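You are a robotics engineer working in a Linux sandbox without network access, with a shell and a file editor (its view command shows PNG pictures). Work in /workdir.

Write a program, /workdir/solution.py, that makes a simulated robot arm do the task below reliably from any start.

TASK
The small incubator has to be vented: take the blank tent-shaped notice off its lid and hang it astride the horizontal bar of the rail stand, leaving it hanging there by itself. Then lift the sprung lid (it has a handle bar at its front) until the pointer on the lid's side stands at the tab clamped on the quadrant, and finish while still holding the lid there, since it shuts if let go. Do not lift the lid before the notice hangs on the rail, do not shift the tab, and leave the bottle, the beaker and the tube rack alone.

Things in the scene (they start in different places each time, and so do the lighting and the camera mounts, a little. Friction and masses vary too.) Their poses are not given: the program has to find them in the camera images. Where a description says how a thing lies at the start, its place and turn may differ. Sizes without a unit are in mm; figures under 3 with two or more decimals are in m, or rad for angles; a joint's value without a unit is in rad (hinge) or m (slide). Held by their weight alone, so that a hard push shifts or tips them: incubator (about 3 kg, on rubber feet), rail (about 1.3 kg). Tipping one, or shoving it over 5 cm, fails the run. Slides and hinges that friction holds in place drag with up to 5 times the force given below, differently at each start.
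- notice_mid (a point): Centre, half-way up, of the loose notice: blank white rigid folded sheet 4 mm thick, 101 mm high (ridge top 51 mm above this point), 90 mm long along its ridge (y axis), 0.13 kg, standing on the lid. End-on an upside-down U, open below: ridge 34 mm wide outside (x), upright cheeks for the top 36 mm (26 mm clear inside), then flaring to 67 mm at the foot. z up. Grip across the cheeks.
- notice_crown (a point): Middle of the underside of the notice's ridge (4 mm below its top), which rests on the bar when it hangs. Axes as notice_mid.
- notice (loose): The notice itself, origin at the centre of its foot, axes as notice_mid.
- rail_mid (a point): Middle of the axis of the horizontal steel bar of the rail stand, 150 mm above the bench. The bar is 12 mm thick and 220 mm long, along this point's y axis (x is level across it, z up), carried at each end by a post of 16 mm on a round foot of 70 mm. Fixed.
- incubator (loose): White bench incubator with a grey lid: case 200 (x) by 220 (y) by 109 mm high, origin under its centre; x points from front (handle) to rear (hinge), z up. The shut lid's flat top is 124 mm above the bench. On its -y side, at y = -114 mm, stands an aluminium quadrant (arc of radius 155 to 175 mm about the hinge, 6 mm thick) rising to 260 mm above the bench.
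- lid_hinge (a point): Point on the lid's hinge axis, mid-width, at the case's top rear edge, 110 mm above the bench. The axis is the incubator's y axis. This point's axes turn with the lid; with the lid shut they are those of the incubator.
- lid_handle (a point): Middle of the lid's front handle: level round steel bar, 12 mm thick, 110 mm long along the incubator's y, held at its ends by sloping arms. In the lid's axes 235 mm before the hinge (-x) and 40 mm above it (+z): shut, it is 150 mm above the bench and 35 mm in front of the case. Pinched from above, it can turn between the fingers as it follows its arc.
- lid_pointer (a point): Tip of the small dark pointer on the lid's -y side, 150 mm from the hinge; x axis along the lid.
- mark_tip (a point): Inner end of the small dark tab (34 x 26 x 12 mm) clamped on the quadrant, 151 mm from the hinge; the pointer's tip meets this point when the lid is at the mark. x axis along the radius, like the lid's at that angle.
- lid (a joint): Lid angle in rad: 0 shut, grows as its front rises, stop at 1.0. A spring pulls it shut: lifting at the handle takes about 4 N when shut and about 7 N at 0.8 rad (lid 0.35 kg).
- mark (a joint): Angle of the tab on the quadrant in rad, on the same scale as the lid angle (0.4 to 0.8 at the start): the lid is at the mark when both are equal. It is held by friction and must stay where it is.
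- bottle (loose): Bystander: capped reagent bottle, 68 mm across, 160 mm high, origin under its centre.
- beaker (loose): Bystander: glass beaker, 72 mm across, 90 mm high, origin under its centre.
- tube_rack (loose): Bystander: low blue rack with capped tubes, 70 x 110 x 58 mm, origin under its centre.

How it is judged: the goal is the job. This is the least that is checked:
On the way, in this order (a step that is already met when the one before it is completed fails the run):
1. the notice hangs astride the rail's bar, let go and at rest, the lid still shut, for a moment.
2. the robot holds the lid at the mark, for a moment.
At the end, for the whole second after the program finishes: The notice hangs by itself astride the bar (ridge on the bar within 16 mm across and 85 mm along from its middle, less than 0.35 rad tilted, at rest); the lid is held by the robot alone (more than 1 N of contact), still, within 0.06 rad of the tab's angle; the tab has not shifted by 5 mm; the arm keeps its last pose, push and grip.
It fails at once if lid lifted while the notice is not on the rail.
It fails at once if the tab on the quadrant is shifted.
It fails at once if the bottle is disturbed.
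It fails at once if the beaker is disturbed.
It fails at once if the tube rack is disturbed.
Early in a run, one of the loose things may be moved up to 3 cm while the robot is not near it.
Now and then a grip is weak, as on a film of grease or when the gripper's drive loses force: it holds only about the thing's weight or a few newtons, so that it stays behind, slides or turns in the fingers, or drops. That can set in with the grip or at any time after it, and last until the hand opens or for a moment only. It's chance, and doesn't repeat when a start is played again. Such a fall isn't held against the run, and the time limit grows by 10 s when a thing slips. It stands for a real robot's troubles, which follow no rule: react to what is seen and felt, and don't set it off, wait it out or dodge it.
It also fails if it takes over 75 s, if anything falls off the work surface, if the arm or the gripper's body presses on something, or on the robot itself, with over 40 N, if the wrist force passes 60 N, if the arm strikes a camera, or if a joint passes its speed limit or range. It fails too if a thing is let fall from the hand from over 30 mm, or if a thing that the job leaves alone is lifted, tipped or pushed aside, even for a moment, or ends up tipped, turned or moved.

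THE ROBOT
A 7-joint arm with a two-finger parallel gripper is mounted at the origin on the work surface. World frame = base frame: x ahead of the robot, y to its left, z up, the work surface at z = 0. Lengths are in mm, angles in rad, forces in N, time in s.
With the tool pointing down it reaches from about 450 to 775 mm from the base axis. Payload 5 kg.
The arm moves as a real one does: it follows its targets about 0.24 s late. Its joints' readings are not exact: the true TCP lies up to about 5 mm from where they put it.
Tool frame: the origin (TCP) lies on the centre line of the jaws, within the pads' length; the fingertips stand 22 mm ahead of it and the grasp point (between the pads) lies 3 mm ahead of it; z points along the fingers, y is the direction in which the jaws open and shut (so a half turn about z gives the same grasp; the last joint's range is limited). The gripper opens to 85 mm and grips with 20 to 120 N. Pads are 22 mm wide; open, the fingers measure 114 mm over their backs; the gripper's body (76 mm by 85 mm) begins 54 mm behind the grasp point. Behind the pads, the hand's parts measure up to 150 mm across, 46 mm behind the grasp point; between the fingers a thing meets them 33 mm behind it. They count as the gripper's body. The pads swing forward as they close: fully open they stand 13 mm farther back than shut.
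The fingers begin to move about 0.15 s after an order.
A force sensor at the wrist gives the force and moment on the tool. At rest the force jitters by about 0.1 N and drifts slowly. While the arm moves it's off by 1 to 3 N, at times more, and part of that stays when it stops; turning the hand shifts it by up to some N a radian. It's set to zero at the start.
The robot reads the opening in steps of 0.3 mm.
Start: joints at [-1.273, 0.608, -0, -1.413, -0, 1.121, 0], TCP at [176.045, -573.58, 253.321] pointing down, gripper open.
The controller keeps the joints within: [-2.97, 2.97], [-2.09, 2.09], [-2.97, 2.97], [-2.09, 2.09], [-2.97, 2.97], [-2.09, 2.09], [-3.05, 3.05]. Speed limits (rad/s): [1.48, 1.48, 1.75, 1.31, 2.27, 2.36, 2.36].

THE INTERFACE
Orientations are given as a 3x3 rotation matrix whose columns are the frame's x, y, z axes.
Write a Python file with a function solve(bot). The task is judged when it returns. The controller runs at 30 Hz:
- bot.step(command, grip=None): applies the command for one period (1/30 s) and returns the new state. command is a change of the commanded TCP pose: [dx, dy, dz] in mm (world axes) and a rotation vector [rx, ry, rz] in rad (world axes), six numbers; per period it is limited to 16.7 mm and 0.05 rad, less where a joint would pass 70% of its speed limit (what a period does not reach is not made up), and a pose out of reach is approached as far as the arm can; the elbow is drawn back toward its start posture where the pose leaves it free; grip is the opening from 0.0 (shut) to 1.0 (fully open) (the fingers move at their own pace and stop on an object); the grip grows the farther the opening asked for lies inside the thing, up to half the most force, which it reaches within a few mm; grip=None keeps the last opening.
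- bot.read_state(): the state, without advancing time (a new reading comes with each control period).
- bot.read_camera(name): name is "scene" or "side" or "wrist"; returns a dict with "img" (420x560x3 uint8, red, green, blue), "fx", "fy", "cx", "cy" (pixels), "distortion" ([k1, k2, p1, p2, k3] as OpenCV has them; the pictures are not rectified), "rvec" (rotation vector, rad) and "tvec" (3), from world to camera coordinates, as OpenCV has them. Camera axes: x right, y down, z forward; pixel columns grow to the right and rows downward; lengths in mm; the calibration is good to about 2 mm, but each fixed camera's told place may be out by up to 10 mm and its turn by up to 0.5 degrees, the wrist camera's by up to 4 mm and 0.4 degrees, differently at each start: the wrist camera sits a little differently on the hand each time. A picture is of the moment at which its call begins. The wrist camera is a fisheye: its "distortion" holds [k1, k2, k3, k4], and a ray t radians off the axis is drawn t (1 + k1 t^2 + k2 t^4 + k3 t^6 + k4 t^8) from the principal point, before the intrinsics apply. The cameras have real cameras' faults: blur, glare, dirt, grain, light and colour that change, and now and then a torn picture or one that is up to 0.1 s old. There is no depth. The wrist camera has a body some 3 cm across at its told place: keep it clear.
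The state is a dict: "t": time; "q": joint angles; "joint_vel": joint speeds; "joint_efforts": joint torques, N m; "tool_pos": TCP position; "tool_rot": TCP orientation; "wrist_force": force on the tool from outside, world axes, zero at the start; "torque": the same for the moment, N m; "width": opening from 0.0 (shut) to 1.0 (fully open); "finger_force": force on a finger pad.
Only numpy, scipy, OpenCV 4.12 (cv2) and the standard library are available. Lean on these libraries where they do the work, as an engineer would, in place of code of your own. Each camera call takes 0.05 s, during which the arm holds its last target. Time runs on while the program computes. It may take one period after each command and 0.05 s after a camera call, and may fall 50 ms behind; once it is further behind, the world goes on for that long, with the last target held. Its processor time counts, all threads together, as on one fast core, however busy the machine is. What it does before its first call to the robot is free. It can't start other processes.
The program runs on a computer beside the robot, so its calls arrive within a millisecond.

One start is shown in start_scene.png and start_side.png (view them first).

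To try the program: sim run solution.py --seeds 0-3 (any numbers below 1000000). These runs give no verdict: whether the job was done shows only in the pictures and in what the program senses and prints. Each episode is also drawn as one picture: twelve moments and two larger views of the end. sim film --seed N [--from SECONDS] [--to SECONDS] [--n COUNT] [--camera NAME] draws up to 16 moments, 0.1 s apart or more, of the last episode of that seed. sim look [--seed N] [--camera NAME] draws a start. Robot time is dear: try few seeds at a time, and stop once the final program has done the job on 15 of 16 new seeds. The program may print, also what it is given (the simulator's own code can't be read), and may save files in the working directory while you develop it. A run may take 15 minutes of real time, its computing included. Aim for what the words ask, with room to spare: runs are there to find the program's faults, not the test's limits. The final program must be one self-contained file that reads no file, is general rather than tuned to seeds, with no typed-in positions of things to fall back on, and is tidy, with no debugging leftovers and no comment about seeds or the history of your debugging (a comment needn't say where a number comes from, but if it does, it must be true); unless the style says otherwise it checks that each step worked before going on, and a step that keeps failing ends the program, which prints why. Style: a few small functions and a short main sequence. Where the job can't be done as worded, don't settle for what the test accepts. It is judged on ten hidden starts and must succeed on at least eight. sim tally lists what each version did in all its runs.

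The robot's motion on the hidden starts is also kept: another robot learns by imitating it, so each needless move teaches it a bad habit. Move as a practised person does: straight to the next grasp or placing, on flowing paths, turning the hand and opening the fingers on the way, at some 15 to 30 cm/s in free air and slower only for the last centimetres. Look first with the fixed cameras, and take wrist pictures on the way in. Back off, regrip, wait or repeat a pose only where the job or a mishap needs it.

View /workdir/start_scene.png

View /workdir/start_side.png

```bash
cd /workdir; ls -la; sim --help; sim run --help; sim look --help; sim film --help; nproc; python3 -c "import cv2,scipy,numpy;print(cv2.__version__,scipy.__version__,numpy.__version__)"; pip list 2>/dev/null
```

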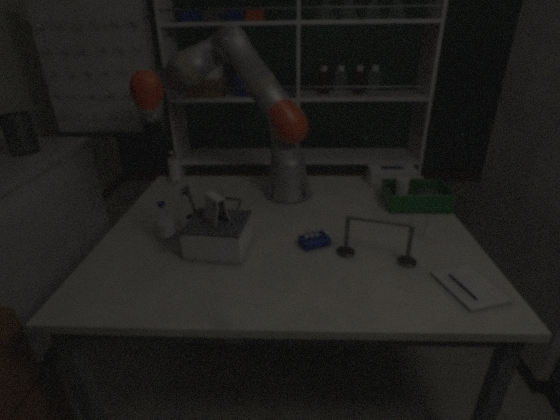

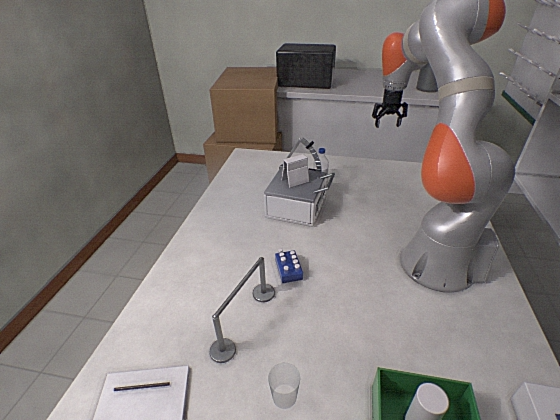

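```text
total 696
drwxr-xr-x  3 agent agent   4096 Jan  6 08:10 .
drwxr-xr-x 23 root  root    4096 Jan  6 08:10 ..
drwxr-xr-x  2 agent agent   4096 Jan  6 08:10 pics
-rw-r--r--  1 agent agent 336324 Jan  1  1970 start_scene.png
-rw-r--r--  1 agent agent 358499 Jan  1  1970 start_side.png
usage: sim [-h] {run,look,film,tally} ...

positional arguments:
  {run,look,film,tally}

options:
  -h, --help            show this help message and exit
usage: sim run [-h] [--seeds SEEDS] [--film] program

positional arguments:
  program

options:
  -h, --help     show this help message and exit
  --seeds SEEDS
  --film
usage: sim look [-h] [--seed SEED] [--camera CAMERA]

options:
  -h, --help       show this help message and exit
  --seed SEED
  --camera CAMERA
usage: sim film [-h] [--seed SEED] [--from START] [--to STOP] [--n N]
                [--camera CAMERA]

options:
  -h, --help       show this help message and exit
  --seed SEED
  --from START
  --to STOP
  --n N
  --camera CAMERA
4
4.12.0 1.16.1 2.3.5
```

```bash
cd /workdir; mkdir -p d; cat > probe.py <<'E'
import numpy as np, pickle, os, time
def solve(bot):
    out={}
    for n in ("scene","side","wrist"):
        out[n]=[bot.read_camera(n) for _ in range(4)]
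        print(n,{k:np.round(v,3).tolist() for k,v in out[n][0].items() if k!="img"})
    out["state"]=bot.read_state()
    print(out["state"])
    i=len([f for f in os.listdir("d") if f.startswith("p")])
    pickle.dump(out,open("d/p%d.pkl"%i,"wb"))
E
time sim run probe.py --seeds 0; ls d pics; time sim look --seed 1; sim tally
```

```text
seed 0: ran (1.9 s)
  peaks (forces smoothed over 0.04 s; joint_speed as a share of its limit): {'wrist_N': 0.03, 'joint_speed': 0.0}
  printed:
    scene {'fx': 376.075, 'fy': 375.9, 'cx': 280.375, 'cy': 209.85, 'distortion': [-0.028, 0.018, 0.0, 0.0, 0.0], 'rvec': [1.535, 1.604, -0.942], 'tvec': [28.411, -120.479, 1924.193]}
    side {'fx': 341.862, 'fy': 341.381, 'cx': 283.56, 'cy': 212.116, 'distortion': [-0.055, 0.062, -0.001, 0.001, -0.021], 'rvec': [0.319, -2.694, 1.403], 'tvec': [514.778, 205.31, 1112.578]}
    wrist {'fx': 216.248, 'fy': 216.338, 'cx': 277.68, 'cy': 211.677, 'distortion': [-0.022, 0.002, -0.001, -0.0], 'rvec': [-0.453, 3.022, 0.487], 'tvec': [-10.483, 528.682, 568.581]}
    {'t': 0.6, 'q': array([-1.27300623e+00,  6.07796751e-01, -2.01061670e-05, -1.41322238e+00,
            6.11743928e-06,  1.12063257e+00, -9.21309409e-06]), 'joint_vel': array([-9.16424511e-04, -6.61837959e-04,  4.32731345e-04, -4.81442966e-05,
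            5.33224426e-04,  1.10867503e-03, -4.78534810e-04]), 'joint_efforts': array([-1.20141783e-02, -5.78986300e+01, -4.83522473e-01,  2.39343490e+01,
           -6.35353582e-01, -4.54238729e-03,  8.93474660e-03]), 'tool_pos': array([ 176.026686  , -573.56548581,  253.31498625]), 'tool_rot': array([[ 2.93398764e-01, -9.55990149e-01, -2.30331118e-05],
           [-9.55990147e-01, -2.93398765e-01,  5.46899986e-05],
           [-5.90409864e-05,  5.97344996e-06, -9.99999998e-01]]), 'wrist_force': array([-0.02988001, -0.11412723,  0.03587819]), 'torque': array([-0.00068934, -0.00607085,  0.00242399]), 'finger_force': 0.0, 'width': 1.0008196721311475}
1 run
d:
p0.pkl

pics:
picture: /workdir/pics/look_1.png
version 1, probe.py: 1 runs, on seeds 0; peak wrist force 0 N, highest fall 0 mm, largest shift of a thing to be left alone 0 mm
The program as it stands hasn't run.

real	0m5.988s
user	0m0.022s
sys	0m0.011s

real	0m2.093s
user	0m0.025s
sys	0m0.006s
```

View /workdir/pics/look_1.png

```bash
cd /workdir; ls pics; python3 -c "
import cv2;print(cv2.imread('pics/look_1.png').shape)
import pickle,numpy as np
d=pickle.load(open('d/p0.pkl','rb'))
for n in ('scene','side','wrist'):
    c=d[n][0];R=cv2.Rodrigues(np.array(c['rvec']))[0];p=-R.T@np.array(c['tvec']);print(n,p,R)
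    if n=='wrist':
        s=d['state'];print(s['tool_rot'].T@(p-s['tool_pos']),s['tool_rot'].T@R.T)
cv2.imwrite('t.png',np.vstack([np.hstack([d[n][0]['img'] for n in ('scene','side','wrist')]),np.hstack([np.mean([c['img'] for c in d[n]],0).astype('uint8') for n in ('scene','side','wrist')])])[...,::-1])
"
```

View /workdir/t.png

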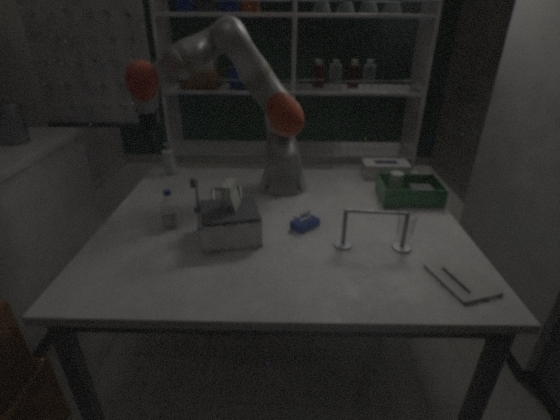

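```text
look_1.png
(420, 560, 3)
scene [1746.71026165   30.5931749   816.03131902] [[-0.03814032  0.99922853  0.00936238]
 [ 0.47854046  0.02648916 -0.87766586]
 [-0.87723677 -0.02899418 -0.47918158]]
side [338.989969   890.60593841 798.05122718] [[-0.97443682 -0.22388077  0.0187156 ]
 [-0.14370343  0.55709108 -0.8179235 ]
 [ 0.17269105 -0.79970428 -0.57502249]]
wrist [ 189.28695015 -653.74203615  373.75133922] [[-9.56095664e-01 -2.93054557e-01 -3.27655880e-04]
 [-2.78322671e-01  9.07681456e-01  3.14087352e-01]
 [-9.17473226e-02  3.00388750e-01 -9.49394032e-01]]
[  80.53142661   10.84773838 -120.44104304] [[-3.59998332e-04 -9.49412601e-01 -3.14031183e-01]
 [ 9.99999880e-01 -2.37010254e-04 -4.29822814e-04]
 [ 3.33650585e-04 -3.14031300e-01  9.49412572e-01]]
```

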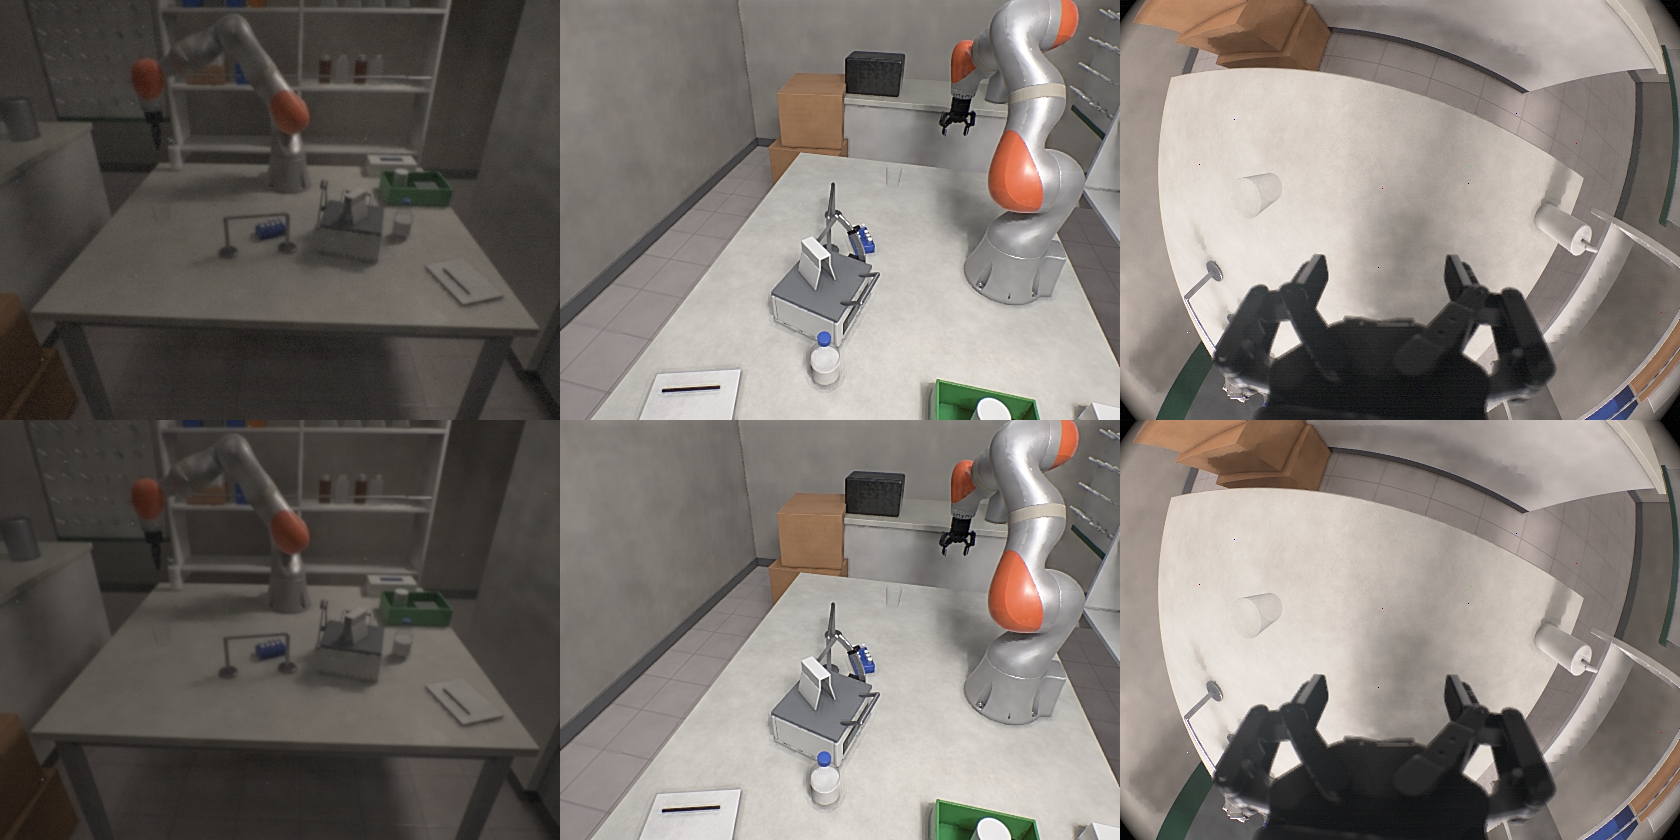

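```bash
cd /workdir; sed -i '/print(/d' probe.py; sim run probe.py --seeds 1-11 | tail -3; ls d; python3 -c "
import cv2,pickle,numpy as np
D=[pickle.load(open('d/p%d.pkl'%i,'rb')) for i in range(12)]
for n in ('scene','side'):
    T=[]
    for d in D:
        im=np.mean([c['img'] for c in d[n]],0)
        im=np.clip(im*200/np.percentile(im,97),0,255).astype('uint8')
        T.append(im[130:340,100:460] if n=='scene' else im[120:420,100:460])
        c=d[n][0];R=cv2.Rodrigues(np.array(c['rvec']))[0];print(n,(-R.T@np.array(c['tvec'])).round(),round(c['fx']))
    im=np.vstack([np.hstack(T[i:i+4]) for i in (0,4,8)])
    cv2.imwrite(n+'.png',cv2.resize(im,None,fx=1.35,fy=1.35,interpolation=cv2.INTER_CUBIC)[...,::-1])
"
```

View /workdir/scene.png

View /workdir/side.png

```text
seed 11: ran (1.9 s)
  peaks (forces smoothed over 0.04 s; joint_speed as a share of its limit): {'wrist_N': 0.03, 'joint_speed': 0.0}
11 run
p0.pkl
p1.pkl
p10.pkl
p11.pkl
p2.pkl
p3.pkl
p4.pkl
p5.pkl
p6.pkl
p7.pkl
p8.pkl
p9.pkl
scene [1747.   31.  816.] 376
scene [1751.   10.  774.] 376
scene [1765.   40.  798.] 376
scene [1765.   25.  799.] 376
scene [1762.   49.  802.] 376
scene [1749.   28.  808.] 376
scene [1755.   21.  800.] 376
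scene [1740.   17.  774.] 376
scene [1782.   32.  774.] 376
scene [1741.   48.  798.] 376
scene [1752.   40.  787.] 376
scene [1750.   39.  799.] 376
side [339. 891. 798.] 342
side [339. 905. 813.] 342
side [336. 911. 835.] 342
side [318. 918. 801.] 342
side [354. 876. 828.] 342
side [338. 895. 814.] 342
side [319. 901. 821.] 342
side [320. 889. 821.] 342
side [352. 890. 839.] 342
side [347. 888. 845.] 342
side [351. 908. 819.] 342
side [356. 913. 840.] 342
```

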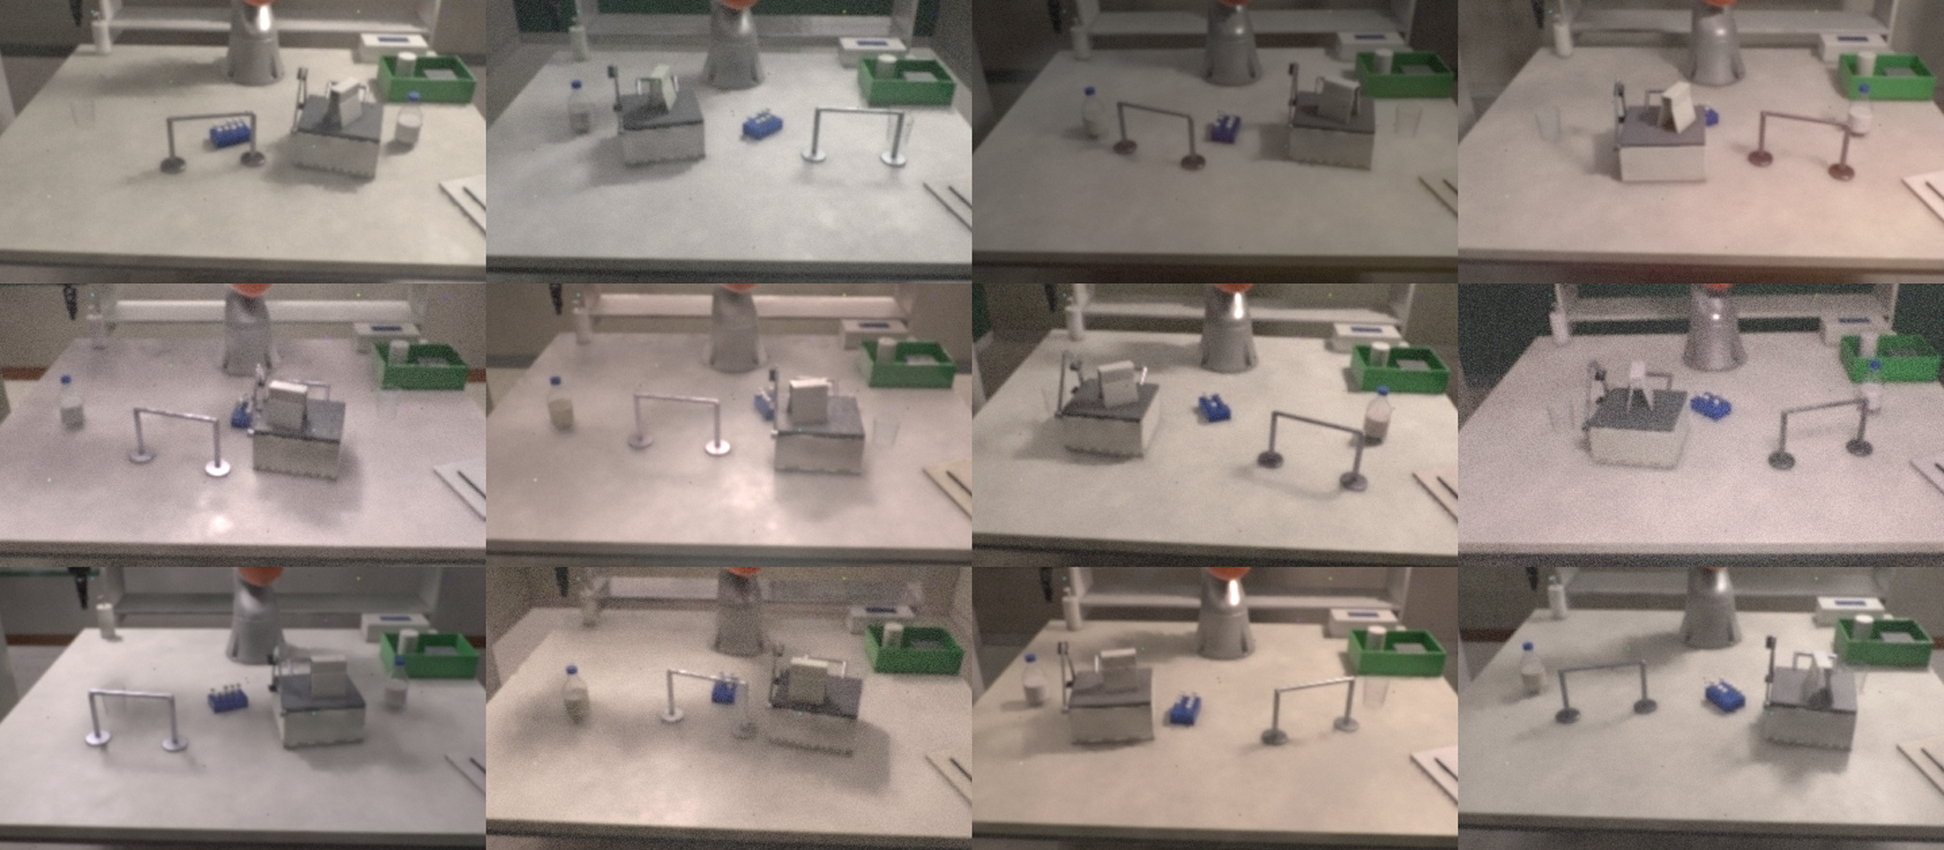

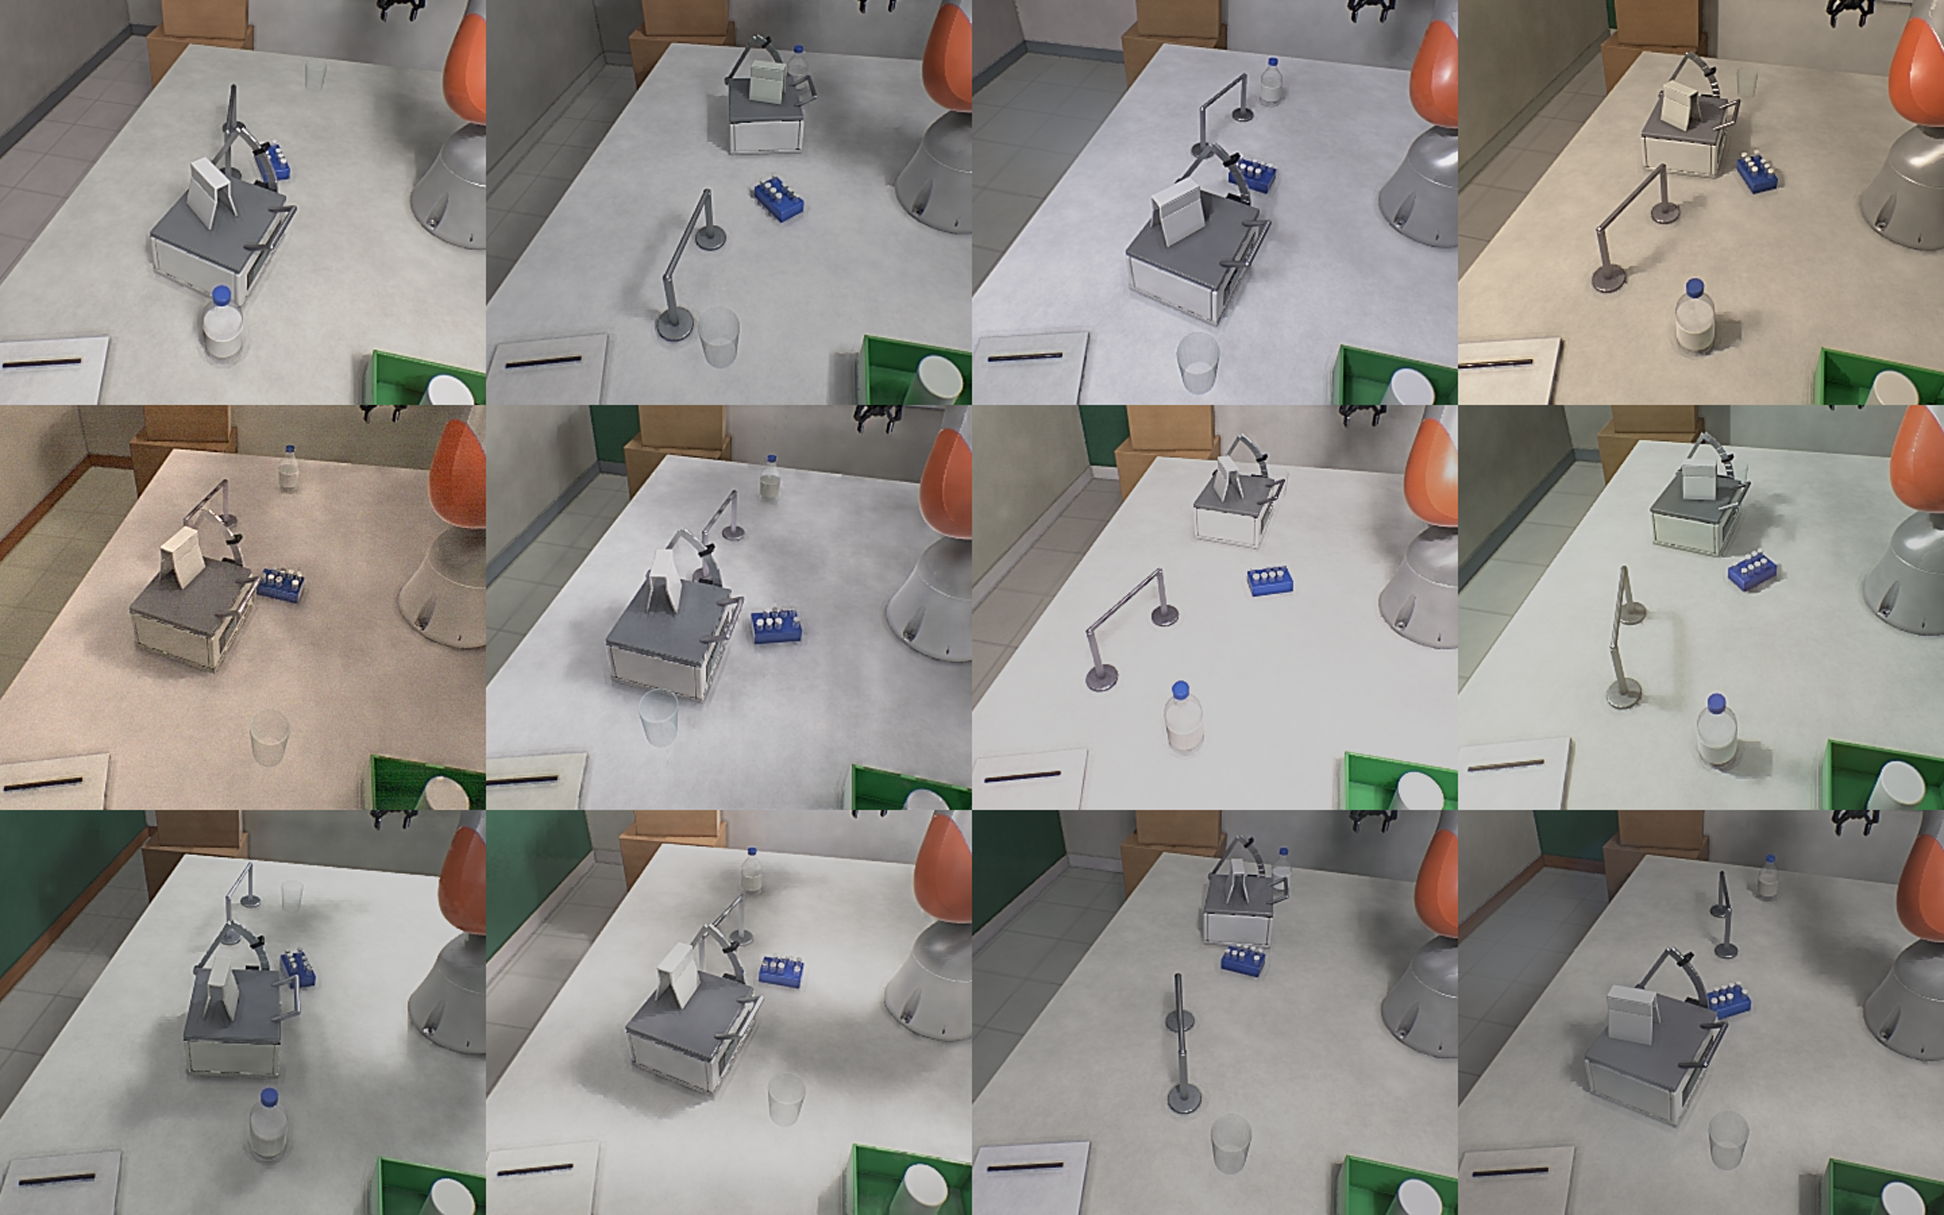

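```bash
cd /workdir; python3 -c "
import cv2,pickle,numpy as np
T=[]
for i,(x,y) in ((2,(200,215)),(11,(180,210)),(7,(215,125)),(8,(205,190))):
    d=pickle.load(open('d/p%d.pkl'%i,'rb'))
    im=np.mean([c['img'] for c in d['side']],0).astype('uint8')[y:y+150,x:x+150]
    T.append(cv2.resize(im,None,fx=5,fy=5,interpolation=cv2.INTER_CUBIC))
cv2.imwrite('t.png',np.vstack([np.hstack(T[:2]),np.hstack(T[2:])])[...,::-1])
"
```

View /workdir/t.png

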